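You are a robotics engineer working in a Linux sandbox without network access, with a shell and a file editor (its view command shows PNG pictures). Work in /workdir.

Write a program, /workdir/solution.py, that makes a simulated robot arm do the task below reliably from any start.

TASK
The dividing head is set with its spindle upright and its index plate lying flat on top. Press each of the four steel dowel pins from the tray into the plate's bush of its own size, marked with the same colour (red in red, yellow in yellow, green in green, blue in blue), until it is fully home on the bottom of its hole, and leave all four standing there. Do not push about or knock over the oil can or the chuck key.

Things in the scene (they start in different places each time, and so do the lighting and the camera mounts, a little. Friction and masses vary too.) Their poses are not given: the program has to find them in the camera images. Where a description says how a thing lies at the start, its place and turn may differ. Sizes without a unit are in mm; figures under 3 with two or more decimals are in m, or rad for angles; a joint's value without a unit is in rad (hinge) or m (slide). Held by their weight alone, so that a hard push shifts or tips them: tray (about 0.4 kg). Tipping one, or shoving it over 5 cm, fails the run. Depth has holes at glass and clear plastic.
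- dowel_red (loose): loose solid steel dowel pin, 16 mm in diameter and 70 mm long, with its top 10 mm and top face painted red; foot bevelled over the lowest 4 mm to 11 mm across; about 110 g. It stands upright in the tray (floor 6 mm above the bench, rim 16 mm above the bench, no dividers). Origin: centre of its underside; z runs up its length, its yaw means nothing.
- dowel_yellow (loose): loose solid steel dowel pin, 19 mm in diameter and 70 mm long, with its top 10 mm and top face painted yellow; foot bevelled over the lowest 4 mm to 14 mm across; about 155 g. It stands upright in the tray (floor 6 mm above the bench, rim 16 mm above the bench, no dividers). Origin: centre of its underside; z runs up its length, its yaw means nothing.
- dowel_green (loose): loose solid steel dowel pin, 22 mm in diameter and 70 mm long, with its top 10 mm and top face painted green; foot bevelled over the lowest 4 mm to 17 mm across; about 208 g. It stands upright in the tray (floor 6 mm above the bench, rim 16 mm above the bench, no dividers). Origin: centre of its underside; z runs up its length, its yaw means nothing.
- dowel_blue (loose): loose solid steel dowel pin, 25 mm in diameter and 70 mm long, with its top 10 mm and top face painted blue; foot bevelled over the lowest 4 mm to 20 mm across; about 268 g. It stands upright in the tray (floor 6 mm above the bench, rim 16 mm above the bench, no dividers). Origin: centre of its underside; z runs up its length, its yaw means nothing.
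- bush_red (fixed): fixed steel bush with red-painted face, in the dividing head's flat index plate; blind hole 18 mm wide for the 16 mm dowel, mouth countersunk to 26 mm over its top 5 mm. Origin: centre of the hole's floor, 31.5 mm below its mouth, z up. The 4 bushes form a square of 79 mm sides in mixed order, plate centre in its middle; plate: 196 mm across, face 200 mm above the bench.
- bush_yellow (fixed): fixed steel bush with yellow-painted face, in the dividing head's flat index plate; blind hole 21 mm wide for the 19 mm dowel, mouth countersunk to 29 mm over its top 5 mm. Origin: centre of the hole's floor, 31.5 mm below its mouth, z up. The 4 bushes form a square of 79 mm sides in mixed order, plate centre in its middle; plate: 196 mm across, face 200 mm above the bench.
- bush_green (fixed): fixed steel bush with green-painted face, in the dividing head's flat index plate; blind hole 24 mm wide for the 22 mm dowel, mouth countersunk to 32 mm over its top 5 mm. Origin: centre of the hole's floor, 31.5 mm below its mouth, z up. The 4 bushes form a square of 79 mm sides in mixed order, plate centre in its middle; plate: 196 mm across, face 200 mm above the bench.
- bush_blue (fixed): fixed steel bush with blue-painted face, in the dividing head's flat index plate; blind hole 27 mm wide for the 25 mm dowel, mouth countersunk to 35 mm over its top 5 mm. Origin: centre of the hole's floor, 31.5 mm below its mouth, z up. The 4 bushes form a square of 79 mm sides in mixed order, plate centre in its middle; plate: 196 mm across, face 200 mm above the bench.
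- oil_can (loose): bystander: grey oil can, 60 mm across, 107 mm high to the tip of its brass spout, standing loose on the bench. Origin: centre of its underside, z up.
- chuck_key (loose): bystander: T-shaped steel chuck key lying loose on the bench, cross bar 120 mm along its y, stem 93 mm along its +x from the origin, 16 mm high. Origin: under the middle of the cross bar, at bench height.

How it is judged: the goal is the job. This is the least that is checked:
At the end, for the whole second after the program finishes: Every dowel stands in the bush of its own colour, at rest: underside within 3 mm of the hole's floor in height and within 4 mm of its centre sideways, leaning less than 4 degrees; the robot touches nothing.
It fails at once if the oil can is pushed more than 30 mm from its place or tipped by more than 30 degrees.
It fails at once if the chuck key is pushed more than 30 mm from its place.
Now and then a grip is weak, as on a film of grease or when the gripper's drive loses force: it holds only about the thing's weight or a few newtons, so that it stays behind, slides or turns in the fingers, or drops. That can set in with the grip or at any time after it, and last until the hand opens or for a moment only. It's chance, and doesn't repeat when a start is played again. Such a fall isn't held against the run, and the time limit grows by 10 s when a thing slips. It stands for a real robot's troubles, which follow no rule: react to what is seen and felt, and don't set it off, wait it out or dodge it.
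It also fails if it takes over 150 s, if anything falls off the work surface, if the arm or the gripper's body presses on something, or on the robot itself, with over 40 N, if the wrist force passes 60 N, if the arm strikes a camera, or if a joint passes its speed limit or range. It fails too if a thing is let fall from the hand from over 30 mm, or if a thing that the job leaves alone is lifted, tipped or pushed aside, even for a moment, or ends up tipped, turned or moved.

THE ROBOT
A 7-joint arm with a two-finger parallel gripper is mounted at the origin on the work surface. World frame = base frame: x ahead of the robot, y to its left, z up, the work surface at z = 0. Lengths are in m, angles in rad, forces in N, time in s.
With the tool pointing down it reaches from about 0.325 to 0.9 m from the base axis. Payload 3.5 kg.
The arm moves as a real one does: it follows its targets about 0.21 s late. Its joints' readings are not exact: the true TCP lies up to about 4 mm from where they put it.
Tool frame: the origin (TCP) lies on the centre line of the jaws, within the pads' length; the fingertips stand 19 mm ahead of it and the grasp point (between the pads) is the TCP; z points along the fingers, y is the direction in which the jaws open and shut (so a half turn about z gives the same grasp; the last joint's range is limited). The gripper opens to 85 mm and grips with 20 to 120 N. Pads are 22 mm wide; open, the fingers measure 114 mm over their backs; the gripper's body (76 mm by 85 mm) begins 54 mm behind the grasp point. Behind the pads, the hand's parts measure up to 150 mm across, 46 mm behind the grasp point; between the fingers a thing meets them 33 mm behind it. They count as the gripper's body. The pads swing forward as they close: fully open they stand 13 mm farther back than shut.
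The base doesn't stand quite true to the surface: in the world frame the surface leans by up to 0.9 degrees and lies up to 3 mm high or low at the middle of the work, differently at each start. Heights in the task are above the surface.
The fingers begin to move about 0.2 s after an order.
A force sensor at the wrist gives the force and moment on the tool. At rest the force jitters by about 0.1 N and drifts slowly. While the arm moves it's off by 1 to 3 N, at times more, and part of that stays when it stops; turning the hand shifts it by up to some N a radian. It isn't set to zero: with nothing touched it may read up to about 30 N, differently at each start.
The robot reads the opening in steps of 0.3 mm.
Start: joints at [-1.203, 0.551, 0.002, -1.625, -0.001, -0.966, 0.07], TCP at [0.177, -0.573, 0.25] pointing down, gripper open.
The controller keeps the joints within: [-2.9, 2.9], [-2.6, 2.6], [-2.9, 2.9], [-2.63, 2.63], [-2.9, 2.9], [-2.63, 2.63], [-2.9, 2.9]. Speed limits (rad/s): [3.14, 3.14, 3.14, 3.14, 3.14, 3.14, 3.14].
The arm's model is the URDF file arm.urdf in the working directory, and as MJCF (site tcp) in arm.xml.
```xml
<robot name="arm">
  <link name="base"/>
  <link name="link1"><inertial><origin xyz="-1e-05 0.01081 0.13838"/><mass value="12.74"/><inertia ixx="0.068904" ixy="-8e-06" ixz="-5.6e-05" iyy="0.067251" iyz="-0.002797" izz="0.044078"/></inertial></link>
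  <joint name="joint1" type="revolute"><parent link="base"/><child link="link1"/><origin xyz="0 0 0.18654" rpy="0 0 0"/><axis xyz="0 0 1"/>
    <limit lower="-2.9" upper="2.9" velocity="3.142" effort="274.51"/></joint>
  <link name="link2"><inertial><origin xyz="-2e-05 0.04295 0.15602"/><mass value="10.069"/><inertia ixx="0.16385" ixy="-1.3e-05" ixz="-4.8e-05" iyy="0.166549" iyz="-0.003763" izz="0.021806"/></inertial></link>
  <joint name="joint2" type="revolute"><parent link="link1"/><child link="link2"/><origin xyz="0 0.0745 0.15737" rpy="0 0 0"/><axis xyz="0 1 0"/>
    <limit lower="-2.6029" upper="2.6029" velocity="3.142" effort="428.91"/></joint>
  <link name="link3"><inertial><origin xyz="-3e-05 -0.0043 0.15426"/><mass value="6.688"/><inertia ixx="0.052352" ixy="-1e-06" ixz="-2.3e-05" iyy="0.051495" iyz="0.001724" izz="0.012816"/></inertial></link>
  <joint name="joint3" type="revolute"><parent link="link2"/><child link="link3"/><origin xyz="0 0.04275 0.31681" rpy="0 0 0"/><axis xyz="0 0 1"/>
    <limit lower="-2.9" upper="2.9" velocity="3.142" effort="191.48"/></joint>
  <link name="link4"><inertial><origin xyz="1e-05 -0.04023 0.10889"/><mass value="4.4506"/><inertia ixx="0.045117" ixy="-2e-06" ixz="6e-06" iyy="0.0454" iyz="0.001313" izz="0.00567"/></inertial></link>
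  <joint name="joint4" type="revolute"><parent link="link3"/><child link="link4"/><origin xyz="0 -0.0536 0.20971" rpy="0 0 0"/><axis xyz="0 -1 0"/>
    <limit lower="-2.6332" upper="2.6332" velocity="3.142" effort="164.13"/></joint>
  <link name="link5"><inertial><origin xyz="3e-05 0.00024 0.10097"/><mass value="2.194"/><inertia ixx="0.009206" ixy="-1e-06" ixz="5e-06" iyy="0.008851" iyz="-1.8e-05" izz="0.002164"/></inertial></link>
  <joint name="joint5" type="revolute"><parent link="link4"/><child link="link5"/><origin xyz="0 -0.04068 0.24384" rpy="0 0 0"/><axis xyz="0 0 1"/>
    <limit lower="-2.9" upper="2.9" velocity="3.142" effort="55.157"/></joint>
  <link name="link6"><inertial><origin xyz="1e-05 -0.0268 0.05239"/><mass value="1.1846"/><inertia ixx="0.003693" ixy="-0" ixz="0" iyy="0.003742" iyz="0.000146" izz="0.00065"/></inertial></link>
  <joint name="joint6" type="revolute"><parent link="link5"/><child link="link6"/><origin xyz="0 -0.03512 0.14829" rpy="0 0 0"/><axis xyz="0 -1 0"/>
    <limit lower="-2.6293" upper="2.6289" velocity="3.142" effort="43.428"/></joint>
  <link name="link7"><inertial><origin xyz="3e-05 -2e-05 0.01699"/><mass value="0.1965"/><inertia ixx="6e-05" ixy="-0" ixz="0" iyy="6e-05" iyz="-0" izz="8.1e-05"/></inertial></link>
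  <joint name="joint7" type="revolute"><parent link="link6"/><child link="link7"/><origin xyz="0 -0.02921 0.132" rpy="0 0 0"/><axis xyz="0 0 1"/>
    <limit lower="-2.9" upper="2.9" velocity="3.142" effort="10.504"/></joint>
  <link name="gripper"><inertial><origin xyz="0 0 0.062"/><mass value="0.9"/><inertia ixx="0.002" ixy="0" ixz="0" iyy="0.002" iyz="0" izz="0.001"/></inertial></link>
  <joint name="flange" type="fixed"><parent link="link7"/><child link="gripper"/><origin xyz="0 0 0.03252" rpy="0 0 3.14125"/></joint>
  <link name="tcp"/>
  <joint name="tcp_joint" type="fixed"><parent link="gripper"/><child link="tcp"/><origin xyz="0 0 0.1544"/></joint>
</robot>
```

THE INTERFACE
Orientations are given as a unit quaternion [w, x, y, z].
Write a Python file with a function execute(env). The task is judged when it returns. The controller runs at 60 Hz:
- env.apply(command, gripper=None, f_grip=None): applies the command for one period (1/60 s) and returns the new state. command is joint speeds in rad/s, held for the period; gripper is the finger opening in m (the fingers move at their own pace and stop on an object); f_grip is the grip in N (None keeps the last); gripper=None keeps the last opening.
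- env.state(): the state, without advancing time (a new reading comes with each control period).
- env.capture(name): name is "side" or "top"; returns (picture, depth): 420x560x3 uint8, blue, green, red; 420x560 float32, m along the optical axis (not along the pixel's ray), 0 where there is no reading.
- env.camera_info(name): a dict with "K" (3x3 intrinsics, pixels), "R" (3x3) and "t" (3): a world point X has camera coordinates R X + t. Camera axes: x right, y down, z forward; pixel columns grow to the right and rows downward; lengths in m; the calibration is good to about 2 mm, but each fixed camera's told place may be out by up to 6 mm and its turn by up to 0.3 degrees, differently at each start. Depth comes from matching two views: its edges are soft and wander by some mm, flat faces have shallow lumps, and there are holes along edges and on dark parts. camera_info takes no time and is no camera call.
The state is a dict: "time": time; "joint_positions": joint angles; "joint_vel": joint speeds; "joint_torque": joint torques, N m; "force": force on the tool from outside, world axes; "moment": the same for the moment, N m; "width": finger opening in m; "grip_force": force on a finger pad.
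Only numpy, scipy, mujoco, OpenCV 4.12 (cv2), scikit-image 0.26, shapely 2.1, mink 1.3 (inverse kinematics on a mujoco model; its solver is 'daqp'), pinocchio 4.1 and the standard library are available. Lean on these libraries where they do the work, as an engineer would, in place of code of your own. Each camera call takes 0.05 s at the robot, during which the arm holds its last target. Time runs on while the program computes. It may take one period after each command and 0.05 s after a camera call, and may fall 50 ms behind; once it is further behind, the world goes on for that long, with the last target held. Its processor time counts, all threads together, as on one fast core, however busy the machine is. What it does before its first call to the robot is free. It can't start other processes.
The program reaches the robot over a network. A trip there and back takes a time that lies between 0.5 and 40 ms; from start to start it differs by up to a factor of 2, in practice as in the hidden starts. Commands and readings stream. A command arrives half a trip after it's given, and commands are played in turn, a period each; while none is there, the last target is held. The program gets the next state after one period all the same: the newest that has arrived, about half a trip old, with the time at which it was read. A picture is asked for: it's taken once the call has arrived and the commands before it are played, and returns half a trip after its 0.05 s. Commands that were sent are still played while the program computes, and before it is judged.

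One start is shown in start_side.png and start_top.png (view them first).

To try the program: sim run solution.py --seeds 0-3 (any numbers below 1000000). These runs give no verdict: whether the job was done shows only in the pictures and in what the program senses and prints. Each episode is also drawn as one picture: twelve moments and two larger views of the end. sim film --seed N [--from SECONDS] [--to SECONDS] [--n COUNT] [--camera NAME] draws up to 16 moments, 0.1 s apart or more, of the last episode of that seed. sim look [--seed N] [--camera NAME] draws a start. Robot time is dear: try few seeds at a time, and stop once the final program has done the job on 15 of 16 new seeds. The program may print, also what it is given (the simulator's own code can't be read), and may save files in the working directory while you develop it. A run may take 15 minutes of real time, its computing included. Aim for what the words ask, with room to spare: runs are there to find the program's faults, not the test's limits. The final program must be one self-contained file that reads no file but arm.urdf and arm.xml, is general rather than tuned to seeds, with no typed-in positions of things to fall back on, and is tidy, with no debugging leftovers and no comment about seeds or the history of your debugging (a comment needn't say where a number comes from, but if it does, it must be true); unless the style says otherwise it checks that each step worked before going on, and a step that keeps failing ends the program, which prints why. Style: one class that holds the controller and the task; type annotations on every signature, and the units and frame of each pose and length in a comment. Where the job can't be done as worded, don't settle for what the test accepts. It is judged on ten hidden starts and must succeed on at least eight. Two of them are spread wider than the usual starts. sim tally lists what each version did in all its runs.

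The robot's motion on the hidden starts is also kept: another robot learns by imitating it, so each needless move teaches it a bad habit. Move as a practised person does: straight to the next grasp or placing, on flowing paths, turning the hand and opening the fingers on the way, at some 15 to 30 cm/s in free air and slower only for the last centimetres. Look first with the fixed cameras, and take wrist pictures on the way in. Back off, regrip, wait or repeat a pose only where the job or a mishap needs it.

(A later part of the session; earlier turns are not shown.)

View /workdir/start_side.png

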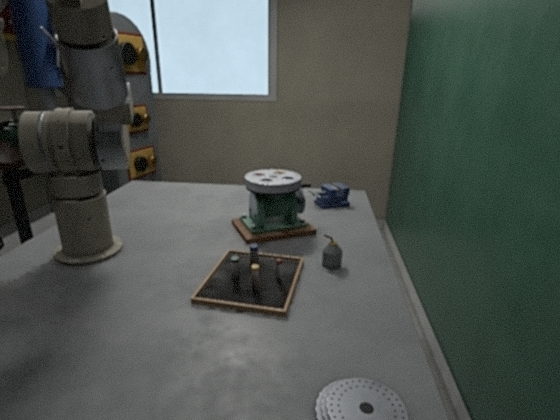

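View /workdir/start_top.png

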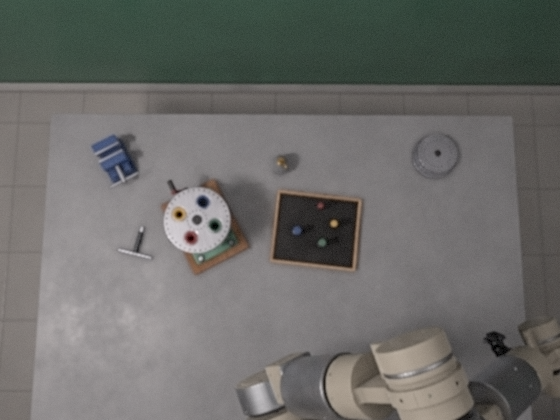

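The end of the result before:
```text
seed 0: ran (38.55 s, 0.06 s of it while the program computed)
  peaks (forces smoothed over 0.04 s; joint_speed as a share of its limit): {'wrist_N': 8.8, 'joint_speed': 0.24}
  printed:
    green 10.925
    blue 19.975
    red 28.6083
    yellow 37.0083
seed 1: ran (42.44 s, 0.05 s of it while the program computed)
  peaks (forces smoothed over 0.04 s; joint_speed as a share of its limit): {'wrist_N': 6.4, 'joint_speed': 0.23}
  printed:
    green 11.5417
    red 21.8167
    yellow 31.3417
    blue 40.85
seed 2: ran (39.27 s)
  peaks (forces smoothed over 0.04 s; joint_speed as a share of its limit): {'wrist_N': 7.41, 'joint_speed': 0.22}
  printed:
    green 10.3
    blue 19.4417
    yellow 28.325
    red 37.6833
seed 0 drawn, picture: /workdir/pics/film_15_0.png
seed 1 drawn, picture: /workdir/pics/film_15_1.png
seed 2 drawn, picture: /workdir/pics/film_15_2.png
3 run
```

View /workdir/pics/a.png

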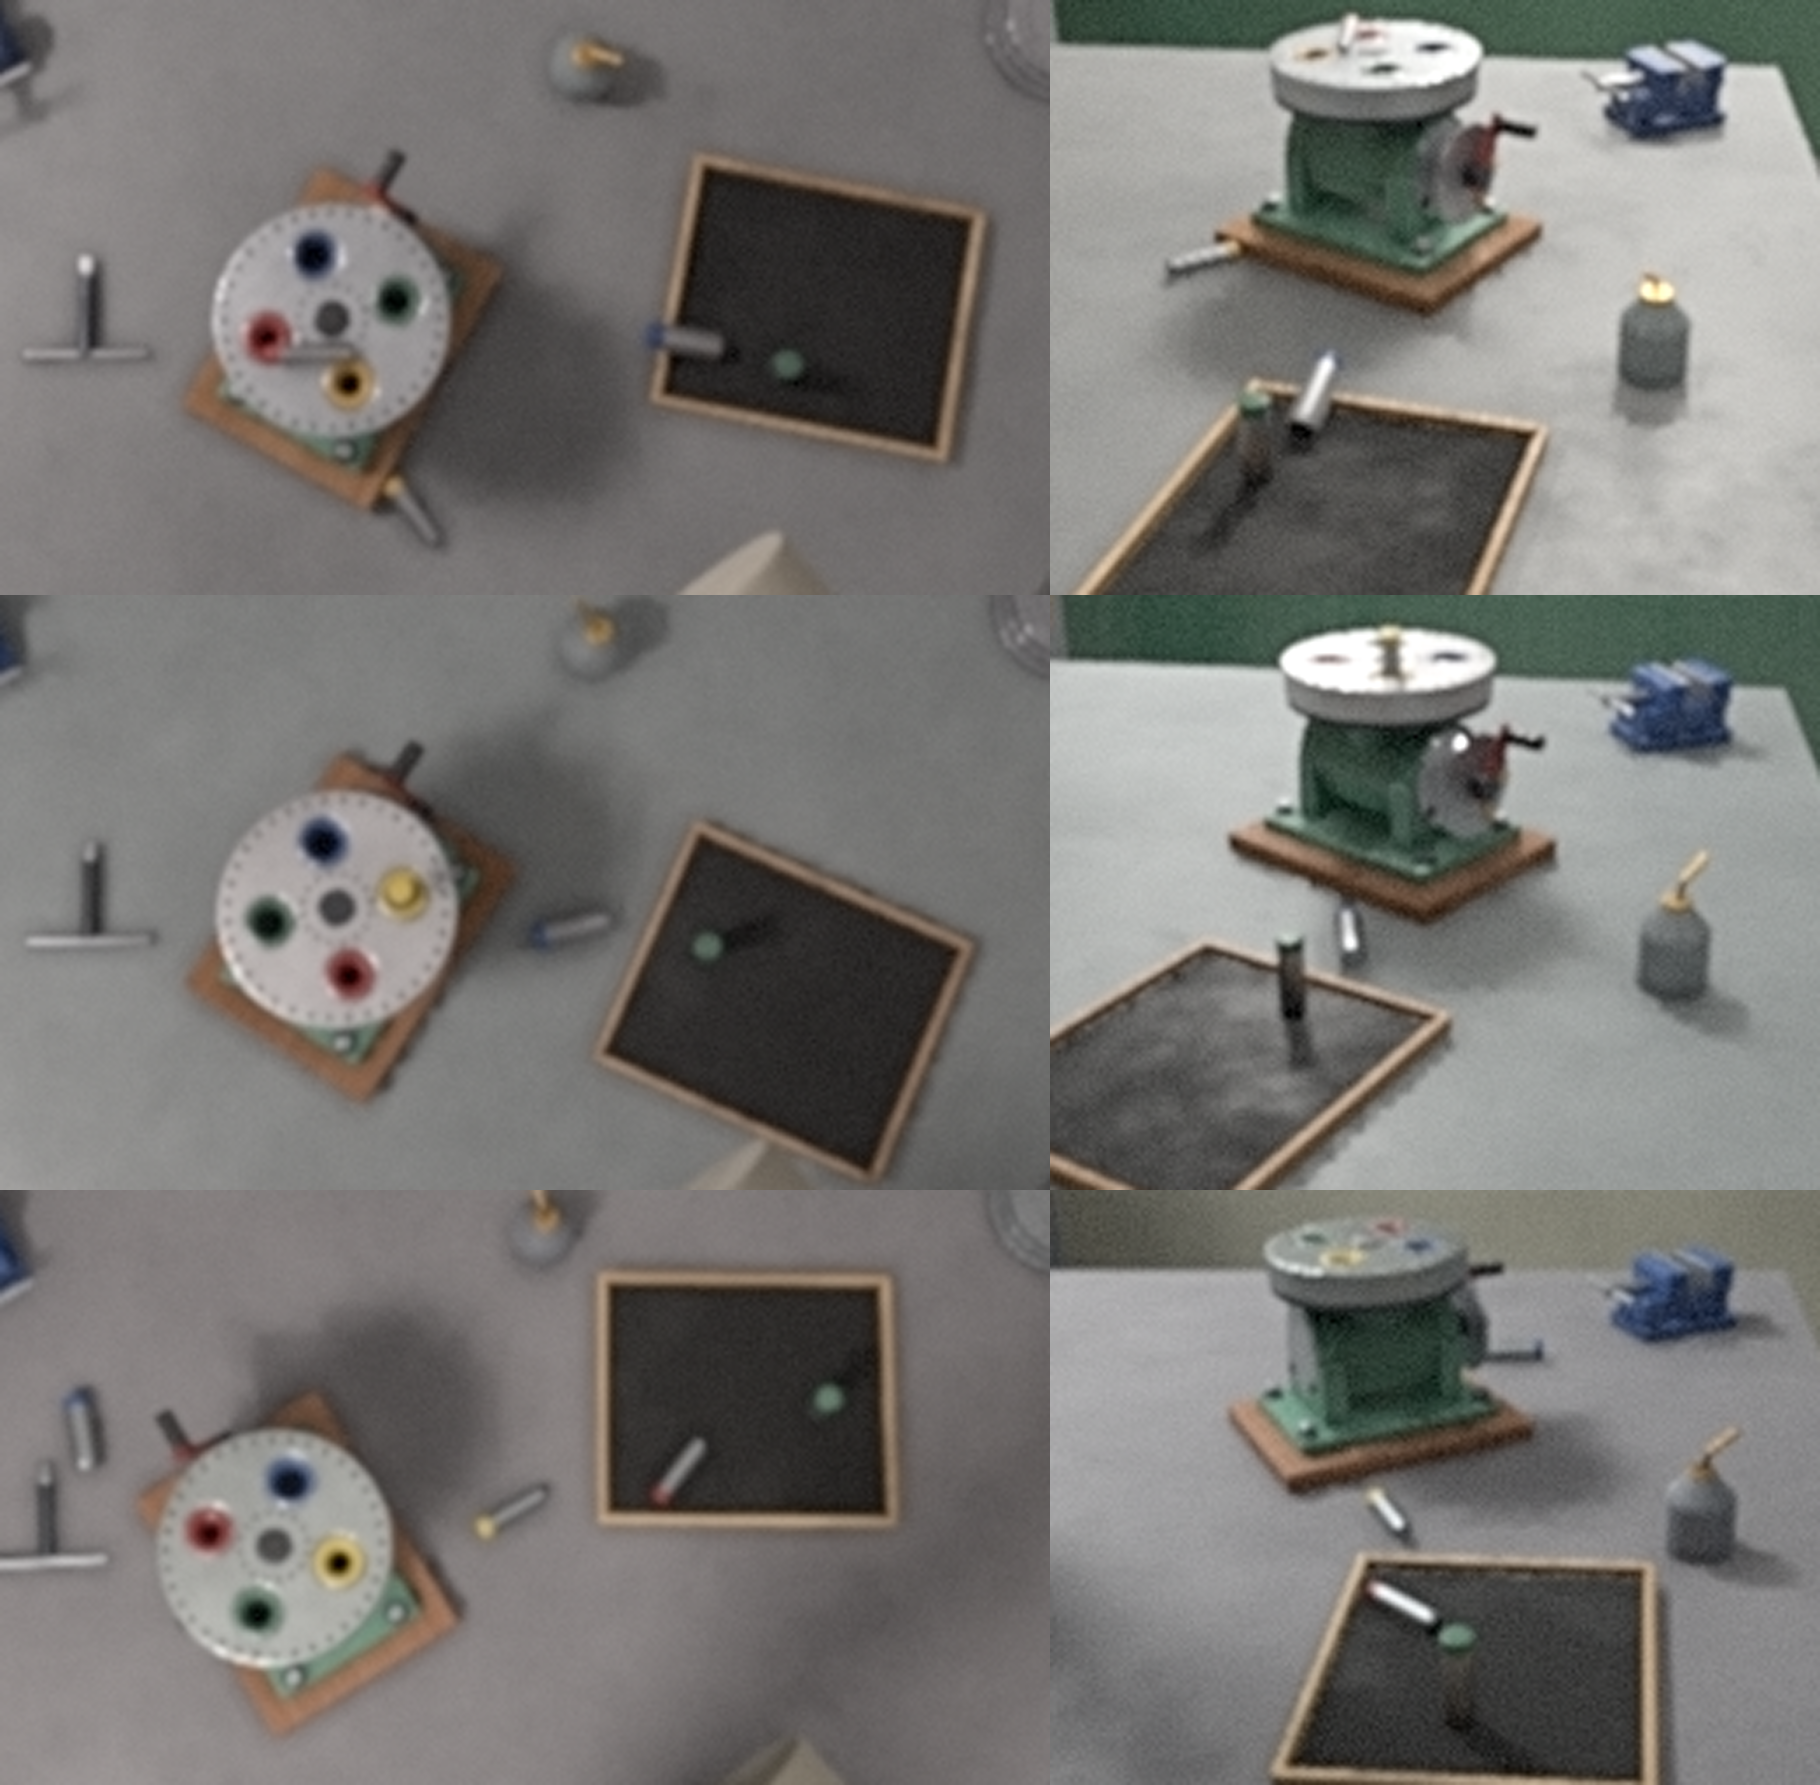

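```bash
cd /workdir; cat > solution.py <<'E'
"""Press four dowel pins from the tray into the index plate's bushes of the same colour.

The top camera finds the pins and the bushes. Its mounting error is measured by looking at the arm's
own wrist above the first pin. The last millimetres are felt: the hand yields sideways to the
countersink and presses until the floor of the hole pushes back.

Units are m, rad, s and N. Positions and rotations are in the world (base) frame unless a comment says
otherwise; a "height" is measured from the bench, which leans a little in that frame.
"""
from __future__ import annotations

from collections import deque
from itertools import product
from typing import Any, Sequence

import cv2
import mink
import mujoco
import numpy as np
from scipy import ndimage
from scipy.optimize import least_squares, linear_sum_assignment
from scipy.spatial.transform import Rotation
from scipy.special import ndtr

Array = np.ndarray
Pose = tuple[Array, Array]  # TCP position (m) and 3x3 tool rotation, world frame

DT = 1 / 60  # s, control period
LAG = 14  # periods by which the arm's readings trail its commands
UP = np.array([0.0, 0.0, 1.0])  # world frame

# The things: lengths and heights in m.
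DIAMETER = {"red": 0.016, "yellow": 0.019, "green": 0.022, "blue": 0.025}
HUE = {"red": 0.03, "yellow": 0.77, "green": 2.48, "blue": -2.41}  # rad, angle of the paint's chroma
PIN_LENGTH = 0.070
PAINT_LENGTH = 0.010
TRAY_FLOOR = 0.006
TRAY_RIM = 0.016
PLATE_HEIGHT = 0.200
PLATE_RADIUS = 0.098
BUSH_RADIUS = 0.079 / np.sqrt(2)  # plate centre to bush centre
HOLE_DEPTH = 0.0315
HOLE_FLOOR = 0.170  # height, as felt in trials
WORK_MIDDLE = np.array([0.55, 0.0])  # world xy; middle of the arm's reach, where the bench is at z = 0

# The robot: lengths in m.
FINGERTIP = 0.019  # ahead of the TCP, along tool z
PAD_HALF_WIDTH = 0.011  # along tool x
BARREL_RADIUS = 0.038  # the housing round joint 6
BARREL_ENDS = (-0.056, 0.100)  # along y in the frame of link 6

# The way of working.
GRIP_DEPTH = 0.012  # m, TCP below the top of a pin: the fingertips clear the plate when it is home
JAW_GAP = 0.012  # m, between each open pad and the pin
CARRY_HEIGHT = 0.325  # m, TCP height at which a held pin clears the seated ones
TURN_HEIGHT = 0.36  # m, TCP height at which the hand may tilt freely
GRIP, HARD_GRIP = 40.0, 100.0  # N
PRESS_FORCE = 14.0  # N
STIFFNESS = 10000.0  # N/m, of the arm along world z
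HOME_TOLERANCE = 0.006  # m, between the expected and the felt height of a stop
TRIES = 4  # per pin


class DowelFitter:
    """The arm's controller and the task."""

    def __init__(self, env: Any) -> None:
        self.model = mujoco.MjModel.from_xml_path("arm.xml")
        self.target = mink.Configuration(self.model)  # the commanded joints
        self.actual = mink.Configuration(self.model)  # the measured joints
        self.tool_task = mink.FrameTask("tcp", "site", position_cost=1.0, orientation_cost=0.3)
        self.elbow_task = mink.PostureTask(self.model, cost=[0, 0, 0.01, 0, 0, 0, 0], gain=0.05)
        self.elbow_task.set_target(np.zeros(7))
        self.limits = [mink.ConfigurationLimit(self.model, min_distance_from_limits=0.05),
                       mink.VelocityLimit(self.model, {f"joint{i}": 2.0 for i in range(1, 8)})]

        self.env = env
        self.camera = {key: np.array(value) for key, value in env.camera_info("top").items()}
        self.state = env.state()
        self.target.update(self.state["joint_positions"])
        self.position, self.rotation = self.tool_pose()  # the commanded TCP pose
        self.lookout = self.position.copy()  # TCP position at which the arm hides none of the work
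        self.opening, self.grip = 0.085, GRIP  # m, N

        self.calibrated = False
        self.held: str | None = None  # colour of the pin in the hand
        self.foot = np.zeros(3)  # m, tool frame: centre of the held pin's underside
        self.unsure = False  # the held pin may not sit where self.foot says
        self.load = np.zeros(6)  # N and N m, world axes: contact wrench at the end of the last press
        self.slope = np.zeros(2)  # the bench's dz/dx and dz/dy
        self.plate = np.zeros(2)  # m, world xy of the plate's centre
        self.tray = np.zeros((0, 2))  # m, world xy of the corners of the tray's floor
        self.bushes: dict[str, Array] = {}  # m, world: centre of each hole's floor
        self.pins: dict[str, Array] = {}  # m, world: centre of each pin's top face
        self.axes: dict[str, Array] = {}  # world: unit vector from each pin's foot to its top
        self.waiting: list[str] = []  # colours not yet home
        self.clutter = np.zeros((0, 3))  # m, world: points in the things that stand on the bench
        self.backdrop = np.zeros((0, 0, 3), np.float32)  # the first top picture
        self.empty = self.backdrop  # the same with the pins painted out

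    # ------------------------------------------------------------------ the task

    def run(self) -> None:
        """Seat the pins, the farthest bush first so that none is carried over another needlessly."""
        self.survey()
        start = np.mean(list(self.pins.values()), axis=0)
        self.waiting = sorted(DIAMETER, key=lambda c: -np.linalg.norm(self.bushes[c] - start))
        for colour in list(self.waiting):
            for _ in range(TRIES):
                if self.seat(colour):
                    break
                self.look_again()
            else:
                raise RuntimeError(f"the {colour} pin is not home after {TRIES} tries")
            self.waiting.remove(colour)
        self.glide([self.position + 0.07 * UP])
        self.hold(0.3)
        print("All four pins are home.")

    def seat(self, colour: str) -> bool:
        """One try at bringing a pin home from wherever it was last seen."""
        if colour not in self.pins:
            print(f"The {colour} pin is not in sight.")
            return False
        if self.axes[colour][2] < 0.5:
            return self.seat_lying(colour)
        if np.linalg.norm(self.pins[colour] - PIN_LENGTH * UP - self.bushes[colour]) < 0.01:
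            return self.press_on_top(colour)
        return self.pick_standing(colour) and self.insert(colour, self.rotation)

    def pick_standing(self, colour: str) -> bool:
        """Grip an upright pin from above."""
        rotation = self.grasp_rotation(colour)
        self.opening = DIAMETER[colour] + 2 * JAW_GAP
        if self.calibrated:
            self.travel(self.pins[colour] - GRIP_DEPTH * UP, rotation)
        else:
            self.glide([self.pins[colour] + 0.10 * UP, self.pins[colour] + 0.045 * UP], rotation, (0.0, 0.85))
            self.calibrate()
            self.glide([self.pins[colour] + 0.03 * UP, self.pins[colour] - GRIP_DEPTH * UP])
        self.hold(0.1)
        self.foot = np.array([0.0, 0.0, PIN_LENGTH - GRIP_DEPTH])
        return self.close_on(colour)

    def grasp_rotation(self, colour: str) -> Array:
        """The least turn of the downward hand that keeps the open fingers well clear of the neighbours."""
        grasp = self.pins[colour] - GRIP_DEPTH * UP
        obstacles = self.obstacles(colour, grasp)
        yaw = np.arctan2(self.rotation[1, 1], self.rotation[0, 1])
        wrist = self.target.q[6] + np.arctan2(grasp[1], grasp[0]) - np.arctan2(self.position[1], self.position[0])

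        def merit(turn: float) -> float:
            room = self.clearance((grasp, self.hand(yaw + turn)), DIAMETER[colour] + 2 * JAW_GAP, obstacles)
            return min(room, 0.016) - 0.002 * abs(turn)

        turns = [turn for turn in np.radians(np.arange(-180, 181, 5)) if abs(wrist - turn) < 1.9]
        return self.hand(yaw + max(turns, key=merit))

    def close_on(self, colour: str) -> bool:
        """Close the fingers and check that they have met something of the pin's diameter."""
        self.opening, self.grip, self.unsure = 0.0, GRIP, False
        for _ in range(round(0.8 / DT)):
            self.hold(DT)
            if self.state["grip_force"] > 0.8 * GRIP:
                break
        self.hold(3 * DT)
        if abs(self.state["width"] - DIAMETER[colour]) > 0.004:
            print(f"The fingers missed the {colour} pin.")
            self.release(colour)
            return False
        self.held = colour
        return True

    def release(self, colour: str) -> None:
        """Open the fingers; they are clear of the pin by the time the arm answers its next command."""
        self.held, self.opening = None, DIAMETER[colour] + 2 * JAW_GAP
        self.hold(0.2)

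    def insert(self, colour: str, rotation: Array) -> bool:
        """Carry the held pin to its bush, the hand turned to `rotation`, and press it home."""
        home = self.bushes[colour] - rotation @ self.foot  # TCP position with the pin home
        self.travel(home + (HOLE_DEPTH + 0.034) * UP, rotation, last_stretch=0.026)
        entry = self.position.copy()
        offsets: list[Array] | None = None  # m, world: where else to feel for the hole
        while not self.dropped():
            firm = self.press(home[2])
            short = self.position[2] - home[2]
            if self.dropped():
                break
            if firm and short < HOME_TOLERANCE:
                if not self.unsure:
                    for bush in self.bushes.values():
                        bush += self.position - home
                self.release(colour)
                return True
            if (self.unsure or short < HOLE_DEPTH - 0.004) and self.feels_walls():
                self.release(colour)
                return self.press_on_top(colour)
            if offsets is None:
                offsets = self.search_offsets()
            if not offsets:
                self.glide([entry])
                raise RuntimeError(f"the {colour} pin does not find its hole")
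            print(f"The {colour} pin stopped {short * 1000:.0f} mm short; feeling for the hole.")
            lift = max(self.position[2] + 0.008, home[2] + HOLE_DEPTH + 0.008)
            self.glide([np.r_[self.position[:2], lift], np.r_[(entry + offsets.pop(0))[:2], lift]])
        print(f"The {colour} pin slipped out of the fingers.")
        return False

    def search_offsets(self) -> list[Array]:
        """Two rings of offsets (m, world), starting opposite the edge on which the pin's foot landed."""
        force, moment = self.load[:3], self.load[3:]
        lever = self.rotation @ (self.foot + [0, 0, 0.19])  # m, from the force sensor to the foot
        edge = np.cross(UP, moment - np.cross(lever, force))
        angle = np.arctan2(-edge[1], -edge[0])
        return [radius * np.array([np.cos(angle + turn), np.sin(angle + turn), 0.0])
                for radius, turn in product((0.008, 0.016), np.radians([0, 60, -60, 120, -120, 180]))]

    def feels_walls(self) -> bool:
        """Whether the held pin is inside a hole: it then resists a nudge to either side."""
        centre, jaw = self.position + 0.002 * UP, self.rotation[:, 1]
        pushes = []
        for offset in (0.0, 0.004, -0.004):
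            self.glide([centre + offset * jaw])
            self.hold(0.3)
            pushes.append(self.state["force"] @ jaw)
        self.glide([centre])
        return bool(min(pushes[0] - pushes[1], pushes[2] - pushes[0]) > 1.5)

    def press_on_top(self, colour: str) -> bool:
        """Press a pin that stands in its bush with the closed fingertips, and feel whether it is home."""
        home = self.bushes[colour] + (PIN_LENGTH + FINGERTIP) * UP
        self.travel(home + (HOLE_DEPTH + 0.006) * UP, self.upright_hand())
        self.opening, self.grip = 0.0, GRIP
        self.hold(0.4)
        seated = self.press(home[2], reach=0.012) and self.position[2] - home[2] < 0.012
        if not seated:
            print(f"The top of the {colour} pin is not where it should be.")
        return seated

    # ------------------------------------------------------------------ fallen pins

    def look_again(self) -> None:
        """Take the arm out of the picture and find the pins that are not home yet."""
        self.held = None
        self.travel(self.lookout, self.upright_hand())
        self.hold(0.3)
        picture, heights = self.photograph()
        change = picture - self.empty
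        change -= cv2.medianBlur(np.uint8(np.clip(change + 128, 0, 255)), 31) - 128.0  # without shadows
        bench = ~ndimage.maximum_filter(np.abs(np.nan_to_num(heights) - 0.1) > 0.22, 9)
        fresh = np.abs(ndimage.gaussian_filter(self.chroma(change), 1)) * bench
        tint = ndimage.gaussian_filter(self.chroma(picture), 1)
        for colour in self.waiting:
            score = np.minimum(self.paint(tint, colour), fresh)
            self.pins.pop(colour, None)
            if score.max() > 6:
                row, column = np.unravel_index(score.argmax(), score.shape)
                self.locate(colour, np.array([column, row]), picture, change, heights)

    def locate(self, colour: str, pixel: Array, picture: Array, change: Array, heights: Array) -> None:
        """Work out how the pin whose paint shows at `pixel` (column, row) stands or lies."""
        radius = DIAMETER[colour] / 2
        support = PLATE_HEIGHT
        if self.from_plate(self.unproject(pixel, PLATE_HEIGHT + radius)) > PLATE_RADIUS:
            support = self.floor_height(self.unproject(pixel, radius))
        column, row = pixel
        tallest = np.nanpercentile(heights[row - 3:row + 4, column - 3:column + 4], 85) - support
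        if support == PLATE_HEIGHT:
            top = self.unproject(pixel, HOLE_FLOOR + PIN_LENGTH)
            in_bush = min(np.linalg.norm((top - bush)[:2]) for bush in self.bushes.values()) < 0.007
            if in_bush and tallest < 0.055:
                self.pins[colour], self.axes[colour] = top, UP
                return
        if tallest > 0.04:
            top = self.unproject(pixel, support + PIN_LENGTH)
            self.pins[colour], self.axes[colour] = self.centre_of_paint(picture, top, colour), UP
            return
        band = self.unproject(pixel, support + radius)
        headings = np.radians(np.arange(0, 360, 3))
        axes = np.c_[np.cos(headings), np.sin(headings), np.zeros(len(headings))]
        along, across = (g.reshape(-1, 1, 1) for g in np.meshgrid(np.arange(0.012, 0.06, 0.003),
                                                                   np.linspace(-radius, radius, 7)))
        body = self.sample(np.linalg.norm(change, axis=2), band - along * axes + across * np.cross(UP, axes))
        axis = axes[np.sqrt(np.abs(body)).mean(axis=0).argmax()]
        self.pins[colour], self.axes[colour] = band + axis * PAINT_LENGTH / 2, axis

    def seat_lying(self, colour: str) -> bool:
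        """Grip a fallen pin with the hand leaning 45 degrees, so that it can be turned upright.

        If there is no room for that, the pin is first laid down in the open.
        """
        self.opening = DIAMETER[colour] + 2 * JAW_GAP
        for lean in np.radians([45, 0, 20, -20, -40]):
            for grasp in self.lying_grasps(colour, lean):
                upright = lean > np.radians(40)
                goals = self.upright_goals(colour, grasp) if upright else self.open_goals(colour, grasp)
                goal = next((goal for goal in goals[:12] if self.reachable([grasp, goal])), None)
                if goal is None:
                    continue
                if not self.pick_lying(colour, grasp, lean):
                    return False
                if upright:
                    return self.insert(colour, goal[1])
                self.travel(goal[0] + 0.012 * UP, goal[1])
                self.press(goal[0][2], reach=0.012)
                self.release(colour)
                return False
        raise RuntimeError(f"the {colour} pin has fallen where the hand cannot get at it")

    @staticmethod
    def pad_drop(lean: float) -> float:
        """How far (m) the pads' lowest corner lies below the TCP when the hand leans."""
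        return FINGERTIP * np.cos(lean) + PAD_HALF_WIDTH * abs(np.sin(lean))

    def lying_grasps(self, colour: str, lean: float) -> list[Pose]:
        """Clear and reachable grasps, fingertips on the floor and the hand leaning to the pin's top end."""
        axis = self.axes[colour]
        yaw = np.arctan2(axis[1], axis[0]) + np.pi / 2
        rise = (self.pad_drop(lean) - DIAMETER[colour] / 2) * UP
        grasps = []
        for setback, flip in product((0.018, 0.026) if lean > np.radians(40) else (0.035, 0.05, 0.02), (0, np.pi)):
            position = self.pins[colour] - setback * axis + rise
            rotation = Rotation.from_rotvec(lean * np.cross(UP, axis)).as_matrix() @ self.hand(yaw + flip)
            obstacles = self.obstacles(colour, position)
            if self.clearance((position, rotation), self.opening, obstacles) > 0.002:
                grasps.append((position, rotation))
        return [grasp for grasp in grasps if self.reachable([grasp])]

    def upright_goals(self, colour: str, grasp: Pose) -> list[Pose]:
        """Hand poses that hold the gripped pin upright in its bush, the least turn first."""
        axis = self.axes[colour]
        foot = grasp[1].T @ (self.pins[colour] - PIN_LENGTH * axis - grasp[0])  # tool frame
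        raised = Rotation.from_rotvec(np.pi / 2 * np.cross(axis, UP)).as_matrix() @ grasp[1]
        obstacles = self.obstacles(colour, self.bushes[colour])
        goals = []
        for spin in np.radians(np.arange(0, 360, 20)):
            rotation = Rotation.from_rotvec(spin * UP).as_matrix() @ raised
            position = self.bushes[colour] - rotation @ foot + 0.01 * UP
            if self.clearance((position, rotation), self.opening, obstacles) > 0.004:
                goals.append((position, rotation))
        return sorted(goals, key=lambda goal: -np.trace(goal[1] @ grasp[1].T))

    def open_goals(self, colour: str, grasp: Pose) -> list[Pose]:
        """Hand poses that lay the gripped pin on open bench, its top end pointing away from the robot."""
        axis = self.axes[colour]
        spots = self.above(self.grid(WORK_MIDDLE - [0.1, 0], 0.12, 0.03).reshape(-1, 2) * [1, 3],
                           self.pad_drop(np.arccos(-grasp[1][2, 2])))
        things = np.vstack([self.obstacles(colour, spots.mean(axis=0), 1.0)[:, :2], self.tray])
        goals = []
        for spot in spots[np.linalg.norm(spots[:, :2], axis=1) > 0.38]:
            heading = np.arctan2(spot[1], spot[0])
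            outward = np.array([np.cos(heading), np.sin(heading)])
            room = min(np.linalg.norm(things - spot[:2] - d * outward, axis=1).min() for d in (0, 0.08))
            room = min(room, abs(self.inside_tray(spot)) + 0.03)
            spin = Rotation.from_rotvec((heading - np.arctan2(axis[1], axis[0])) * UP).as_matrix()
            goals.append((room, (spot + self.floor_height(spot) * UP, spin @ grasp[1])))
        return [goal for _, goal in sorted(goals, key=lambda entry: -entry[0])]

    def pick_lying(self, colour: str, grasp: Pose, lean: float) -> bool:
        """Feel for the floor on both sides of a fallen pin, and grip it just above that."""
        position, rotation = grasp
        self.travel(position + 0.028 * UP, rotation)
        self.press(position[2], reach=0.012)
        floor_error = min(self.tool_pose()[0][2] - position[2], 0.004)
        self.glide([np.r_[self.position[:2], self.tool_pose()[0][2] + 0.003]])
        self.hold(0.1)
        foot = self.pins[colour] - PIN_LENGTH * self.axes[colour] + floor_error * UP
        self.foot = rotation.T @ (foot - self.position)
        gripped = self.close_on(colour)
        self.unsure = True
        return gripped

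    # ------------------------------------------------------------------ room to move

    def from_plate(self, point: Array) -> float:
        """Level distance (m) of a world point from the plate's centre."""
        return float(np.linalg.norm(point[:2] - self.plate))

    def inside_tray(self, point: Array) -> float:
        """Level distance (m) of a world point from the edge of the tray's floor; negative outside."""
        return cv2.pointPolygonTest(np.float32(self.tray), (float(point[0]), float(point[1])), True)

    def floor_height(self, point: Array) -> float:
        """Height (m) of the tray's floor or the bench, whichever is under a world point."""
        return TRAY_FLOOR if self.inside_tray(point) > 0 else 0.0

    def obstacles(self, colour: str, near: Array, reach: float = 0.45) -> Array:
        """World points (m) in everything but this pin, within `reach` of a point."""
        points = [self.clutter]
        ring = np.linspace(0, 2 * np.pi, 12, endpoint=False)[:, None, None]
        for other in DIAMETER:
            if other == colour or (other in self.waiting and other not in self.pins):
                continue
            top, axis = self.bushes[other] + PIN_LENGTH * UP, UP
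            if other in self.waiting:
                top, axis = self.pins[other], self.axes[other]
            side = np.array([1.0, 0, 0]) if axis[2] > 0.5 else UP
            skin = DIAMETER[other] / 2 * (np.cos(ring) * side + np.sin(ring) * np.cross(axis, side))
            points.append((top + skin - np.linspace(0, PIN_LENGTH, 8)[:, None] * axis).reshape(-1, 3))
        points = np.vstack(points)
        return points[np.linalg.norm(points[:, :2] - near[:2], axis=1) < reach]

    @staticmethod
    def clearance(pose: Pose, opening: float, obstacles: Array) -> float:
        """Least distance (m) from the hand and wrist at a pose to any of the world points."""
        # Boxes in the tool frame, m: half size along x and along y, then the range of z.
        boxes = [(0.012, opening / 2 + 0.016, -0.02, FINGERTIP), (0.019, opening / 2 + 0.03, -0.046, -0.02),
                 (0.019, 0.075, -0.09, -0.046), (0.043, 0.043, -0.28, -0.054), (0.13, 0.13, -0.37, -0.28)]
        local = (obstacles - pose[0]) @ pose[1]
        local[:, :2] = np.abs(local[:, :2])
        return min(np.linalg.norm(local - np.clip(local, [0, 0, back], [x, y, front]), axis=1).min(initial=1.0)
                   for x, y, back, front in boxes)

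    def reachable(self, goals: Sequence[Pose]) -> bool:
        """Rehearse travelling to each pose in turn: the arm must keep up, with its wrist never straight."""
        joints = mink.Configuration(self.model, self.target.q)
        start = (self.position, self.rotation)
        for goal in goals:
            points, turn = self.route(start, goal)
            for pose in self.trajectory(start, points, goal[1], turn)[::6]:
                for _ in range(2):
                    self.solve(joints, pose, 3 * DT)
                error = np.linalg.norm(self.tool_task.compute_error(joints).reshape(2, 3), axis=1)
                if error[0] > 0.003 or error[1] > 0.03 or joints.q[5] > -0.2 or np.abs(joints.q).max() > 2.75:
                    return False
            start = goal
        return True

    # ------------------------------------------------------------------ motion

    @staticmethod
    def hand(yaw: float) -> Array:
        """Tool rotation pointing down, with the jaws opening along the world heading `yaw`."""
        c, s = np.cos(yaw), np.sin(yaw)
        return np.array([[-s, c, 0.0], [c, s, 0.0], [0.0, 0.0, -1.0]])

    def upright_hand(self) -> Array:
        """The tool rotation pointing down that is nearest to the present one."""
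        return self.hand(np.arctan2(self.rotation[1, 1], self.rotation[0, 1]))

    def tool_pose(self) -> Pose:
        """The TCP pose according to the joint readings."""
        self.actual.update(self.state["joint_positions"])
        site = self.actual.data.site("tcp")
        return site.xpos.copy(), site.xmat.reshape(3, 3).copy()

    def dropped(self) -> bool:
        """Whether the fingers have shut past the pin that they were holding."""
        return self.held is not None and self.state["width"] < DIAMETER[self.held] - 0.006

    def solve(self, joints: mink.Configuration, pose: Pose, dt: float) -> Array:
        """Advance `joints` towards a pose for dt seconds; returns the joint speeds (rad/s)."""
        self.tool_task.set_target(mink.SE3.from_rotation_and_translation(mink.SO3.from_matrix(pose[1]), pose[0]))
        speeds = mink.solve_ik(joints, [self.tool_task, self.elbow_task], dt, "daqp", 1e-6, limits=self.limits)
        joints.integrate_inplace(speeds, dt)
        return speeds

    def step(self, pose: Pose) -> None:
        """Command a pose for one period, and squeeze harder if the grip is felt to fade."""
        self.position, self.rotation = pose
        self.state = self.env.apply(self.solve(self.target, pose, DT), self.opening, self.grip)
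        if self.held and self.grip == GRIP and self.state["grip_force"] < 0.75 * GRIP:
            print(f"The grip on the {self.held} pin is weak; squeezing harder.")
            self.grip, self.unsure = HARD_GRIP, True

    def hold(self, seconds: float) -> None:
        """Keep the commanded pose."""
        for _ in range(round(seconds / DT)):
            self.step((self.position, self.rotation))

    @staticmethod
    def trajectory(start: Pose, points: Sequence[Array], rotation: Array, turn: tuple[float, float]) -> list[Pose]:
        """One pose per period along world points, with rounded corners and a slow start and end.

        The hand turns to `rotation` between the two shares of the way given by `turn`.
        """
        corners = np.array([start[0], *points])
        u = np.linspace(0, 1, 20)[:, None]
        pieces = [corners[:1]]
        for before, corner, after in zip(corners, corners[1:], corners[2:]):
            a, b = (corner + (p - corner) * min(0.5, 0.06 / (np.linalg.norm(p - corner) + 1e-9))
                    for p in (before, after))
            pieces.append((1 - u) ** 2 * a + 2 * u * (1 - u) * corner + u ** 2 * b)
        path = np.vstack(pieces + [corners[-1:]])
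        along = np.r_[0, np.cumsum(np.linalg.norm(np.diff(path, axis=0), axis=1) + 1e-9)]
        length = along[-1]

        swing = Rotation.from_matrix(rotation @ start[1].T).as_rotvec()
        cruise = min(0.28, 0.9 * length * (turn[1] - turn[0]) / (np.linalg.norm(swing) + 1e-9))  # m/s
        strides, done = [], 0.0
        while done < length:
            strides.append(DT * min(cruise, 0.08 + 5 * done, 0.06 + 3 * (length - done)))
            done += strides[-1]
        shares = np.cumsum(np.convolve(strides, np.hanning(int(np.clip(len(strides), 14, 26)))))
        shares /= shares[-1]
        turned = np.clip((shares - turn[0]) / (turn[1] - turn[0]), 0, 1)
        positions = np.column_stack([np.interp(shares * length, along, axis) for axis in path.T])
        rotations = Rotation.from_rotvec(np.outer(turned ** 2 * (3 - 2 * turned), swing)).as_matrix() @ start[1]
        return list(zip(positions, rotations))

    def route(self, start: Pose, goal: Pose) -> tuple[list[Array], tuple[float, float]]:
        """World points that lead up, over the plate's edge and down, and where on them to turn the hand."""
        a, b = start[0], goal[0]
        if max(start[1][2, 2], goal[1][2, 2]) > -0.99:
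            points = [self.above(a[:2], TURN_HEIGHT), self.above(b[:2], TURN_HEIGHT), b]
            lead_in, lead_out = max(0.30 - a[2], 0.03), max(0.30 - b[2], 0.03)
        else:
            high = CARRY_HEIGHT if self.held else CARRY_HEIGHT - 0.015
            lift = 0.14 if self.held else 0.11
            off_plate = [self.from_plate(p) > 0.2 for p in (a, b)]
            points = [self.above(p[:2], min(high, p[2] + lift) if off else high) for p, off in zip((a, b), off_plate)]
            if off_plate[0] != off_plate[1]:
                outward = (a if off_plate[0] else b)[:2] - self.plate
                points.insert(1, self.above(self.plate + 0.15 * outward / np.linalg.norm(outward), high - 0.01))
            elif all(off_plate) and self.plate_between(a, b):
                points = [self.above(p[:2], high) for p in (a, b)]
            points.append(b)
            lead_in, lead_out = 0.05, 0.08
        length = np.linalg.norm(np.diff([a, *points], axis=0), axis=1).sum() + 1e-9
        return points, (min(lead_in / length, 0.4), max(1 - lead_out / length, 0.6))

    def plate_between(self, a: Array, b: Array) -> bool:
        """Whether the straight way between two world points passes close to the dividing head."""
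        return min(self.from_plate(point) for point in np.linspace(a, b, 20)) < 0.2

    def travel(self, position: Array, rotation: Array, last_stretch: float = 0.0) -> None:
        """Move to a pose, clear of everything.

        It goes `last_stretch` (m) lower if the grip is still known to be sound on nearing the goal.
        """
        start = (self.position, self.rotation)
        points, turn = self.route(start, (position, rotation))
        cautious = self.trajectory(start, points, rotation, turn)
        bold = self.trajectory(start, [*points[:-1], position - last_stretch * UP], rotation, turn)
        self.follow(cautious if self.unsure else bold, position[2])

    def glide(self, points: Sequence[Array], rotation: Array | None = None,
              turn: tuple[float, float] = (0.0, 1.0)) -> None:
        """Move through world points, turning the hand to `rotation` on the way."""
        rotation = self.rotation if rotation is None else rotation
        self.follow(self.trajectory((self.position, self.rotation), points, rotation, turn))

    def follow(self, poses: Sequence[Pose]) -> None:
        """Play a trajectory; if the held pin falls out, come to a smooth stop."""
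        for pose in poses:
            stride = pose[0] - self.position
            self.step(pose)
            if self.dropped():
                for fade in np.linspace(1, 0, 12):
                    self.step((self.position + fade * stride, self.rotation))
                return

    def press(self, stop: float, reach: float = HOME_TOLERANCE) -> bool:
        """Creep down, yielding sideways, until something pushes back firmly; returns whether it did.

        `stop` is the world z (m) at which the TCP is expected to be stopped; it goes at most `reach` lower.
        """
        sent = deque([self.position[2]] * LAG, maxlen=LAG)
        unloaded = deque([np.r_[self.state["force"], self.state["moment"]]], maxlen=8)
        stalled, stall_z = 0, np.inf
        for tick in range(round(9.0 / DT)):
            wrench = np.r_[self.state["force"], self.state["moment"]]
            self.load = wrench - np.mean(unloaded, axis=0)
            if tick < 2 * LAG and np.linalg.norm(self.load[:3]) < 3.0:
                unloaded.append(wrench)
            x, y, z = self.position
            sideways, upward = np.linalg.norm(self.load[:2]) + 1e-9, self.load[2]
            give = self.load[:2] / sideways * np.clip(0.0014 * (sideways - 0.8), 0, 0.012)  # m/s
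            z -= DT * np.interp(z - stop, [0.001, 0.007], [0.010, 0.018])
            if upward > 3.0:  # the force answers to the command of LAG periods ago, so correct that one
                z = max(z, sent[0] - (PRESS_FORCE - upward) / STIFFNESS)
            sent.append(z)
            self.step((np.array([x + give[0] * DT, y + give[1] * DT, z]), self.rotation))

            if upward < 0.65 * PRESS_FORCE or z < stall_z - 0.0012:
                stalled, stall_z = 0, z
            stalled += 1
            if stalled * DT > (0.25 if z - stop < reach else 0.8):
                return True
            if z < stop - reach or self.dropped():
                break
        return False

    # ------------------------------------------------------------------ seeing

    def above(self, xy: Array, height: float) -> Array:
        """World points at a height (m) above the bench, for world xy of shape (..., 2)."""
        return np.concatenate([xy, (height + (xy - WORK_MIDDLE) @ self.slope)[..., None]], axis=-1)

    def eye(self) -> Array:
        """World position (m) of the top camera."""
        return -self.camera["R"].T @ self.camera["t"]

    def project(self, points: Array) -> Array:
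        """Pixels (column, row) of world points in the top picture."""
        scaled = (points @ self.camera["R"].T + self.camera["t"]) @ self.camera["K"].T
        return scaled[..., :2] / scaled[..., 2:]

    def unproject(self, pixel: Array, height: float) -> Array:
        """The world point at a height (m) above the bench that a pixel of the top picture shows."""
        eye, ray = self.eye(), self.camera["R"].T @ np.linalg.solve(self.camera["K"], [*pixel, 1.0])
        return eye + ray * (self.above(eye[:2], height)[2] - eye[2]) / (ray[2] - ray[:2] @ self.slope)

    def sample(self, picture: Array, points: Array) -> Array:
        """A top picture's values at a two-dimensional array of world points."""
        return cv2.remap(picture, np.float32(self.project(points)), None, cv2.INTER_CUBIC,
                         borderMode=cv2.BORDER_REPLICATE)

    @staticmethod
    def grid(centre: Array, half: float, pitch: float) -> Array:
        """A square of world xy (m) round a centre."""
        steps = np.arange(-half, half + pitch / 2, pitch)
        return centre + np.stack(np.meshgrid(steps, steps, indexing="ij"), axis=-1)

    @staticmethod
    def chroma(picture: Array) -> Array:
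        """Colour as a complex number: its angle is the hue, its size the strength."""
        blue, green, red = np.moveaxis(picture, -1, 0)
        return red - (green + blue) / 2 + 0.866j * (green - blue)

    @staticmethod
    def paint(chroma: Array, colour: str) -> Array:
        """How strongly and purely a chroma shows this colour's paint."""
        turned = chroma * np.exp(-1j * HUE[colour])
        return turned.real - np.abs(turned.imag)

    @staticmethod
    def cloud(depth: Array, camera: dict[str, Array]) -> Array:
        """The world point (m) of each pixel of a depth picture; NaN where there is no reading."""
        rows, columns = np.indices(depth.shape)
        rays = np.dstack([columns, rows, np.ones(depth.shape)]) @ np.linalg.inv(camera["K"]).T
        return (rays * np.where(depth > 0, depth, np.nan)[..., None] - camera["t"]) @ camera["R"]

    @staticmethod
    def bench_plane(cloud: Array) -> Array:
        """The bench in a cloud: dz/dx, dz/dy and its world z (m) at WORK_MIDDLE."""
        points = cloud[::3, ::3].reshape(-1, 3) - [*WORK_MIDDLE, 0]
        points = points[(np.abs(points) < [0.3, 0.6, 0.035]).all(axis=1)]
        terms = np.c_[points[:, :2], np.ones(len(points))]
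        keep = np.ones(len(points), bool)
        for _ in range(4):
            plane = np.linalg.lstsq(terms[keep], points[keep, 2], rcond=None)[0]
            miss = points[:, 2] - terms @ plane
            keep = np.abs(miss) < 2 * miss[keep].std() + 0.002
        return plane

    def balanced(self, picture: Array) -> Array:
        """A top picture scaled so that the bench is mid grey."""
        picture = np.float32(picture)
        bench = self.sample(picture, self.above(self.grid(WORK_MIDDLE, 0.3, 0.01) * [1, 1.8], 0.0))
        return picture * np.float32(128 / np.median(bench, axis=(0, 1)))

    def photograph(self) -> tuple[Array, Array]:
        """The mean of two top pictures, and each pixel's height (m) above the bench."""
        pictures, depths = zip(*(self.env.capture("top") for _ in range(2)))
        cloud = self.cloud(np.sum(depths, axis=0) / np.maximum(np.count_nonzero(depths, axis=0), 1), self.camera)
        plane = self.bench_plane(cloud)
        heights = cloud[..., 2] - (cloud[..., :2] - WORK_MIDDLE) @ plane[:2] - plane[2]
        self.seen = cloud, plane
        return self.balanced(np.mean(pictures, axis=0)), heights
E
```

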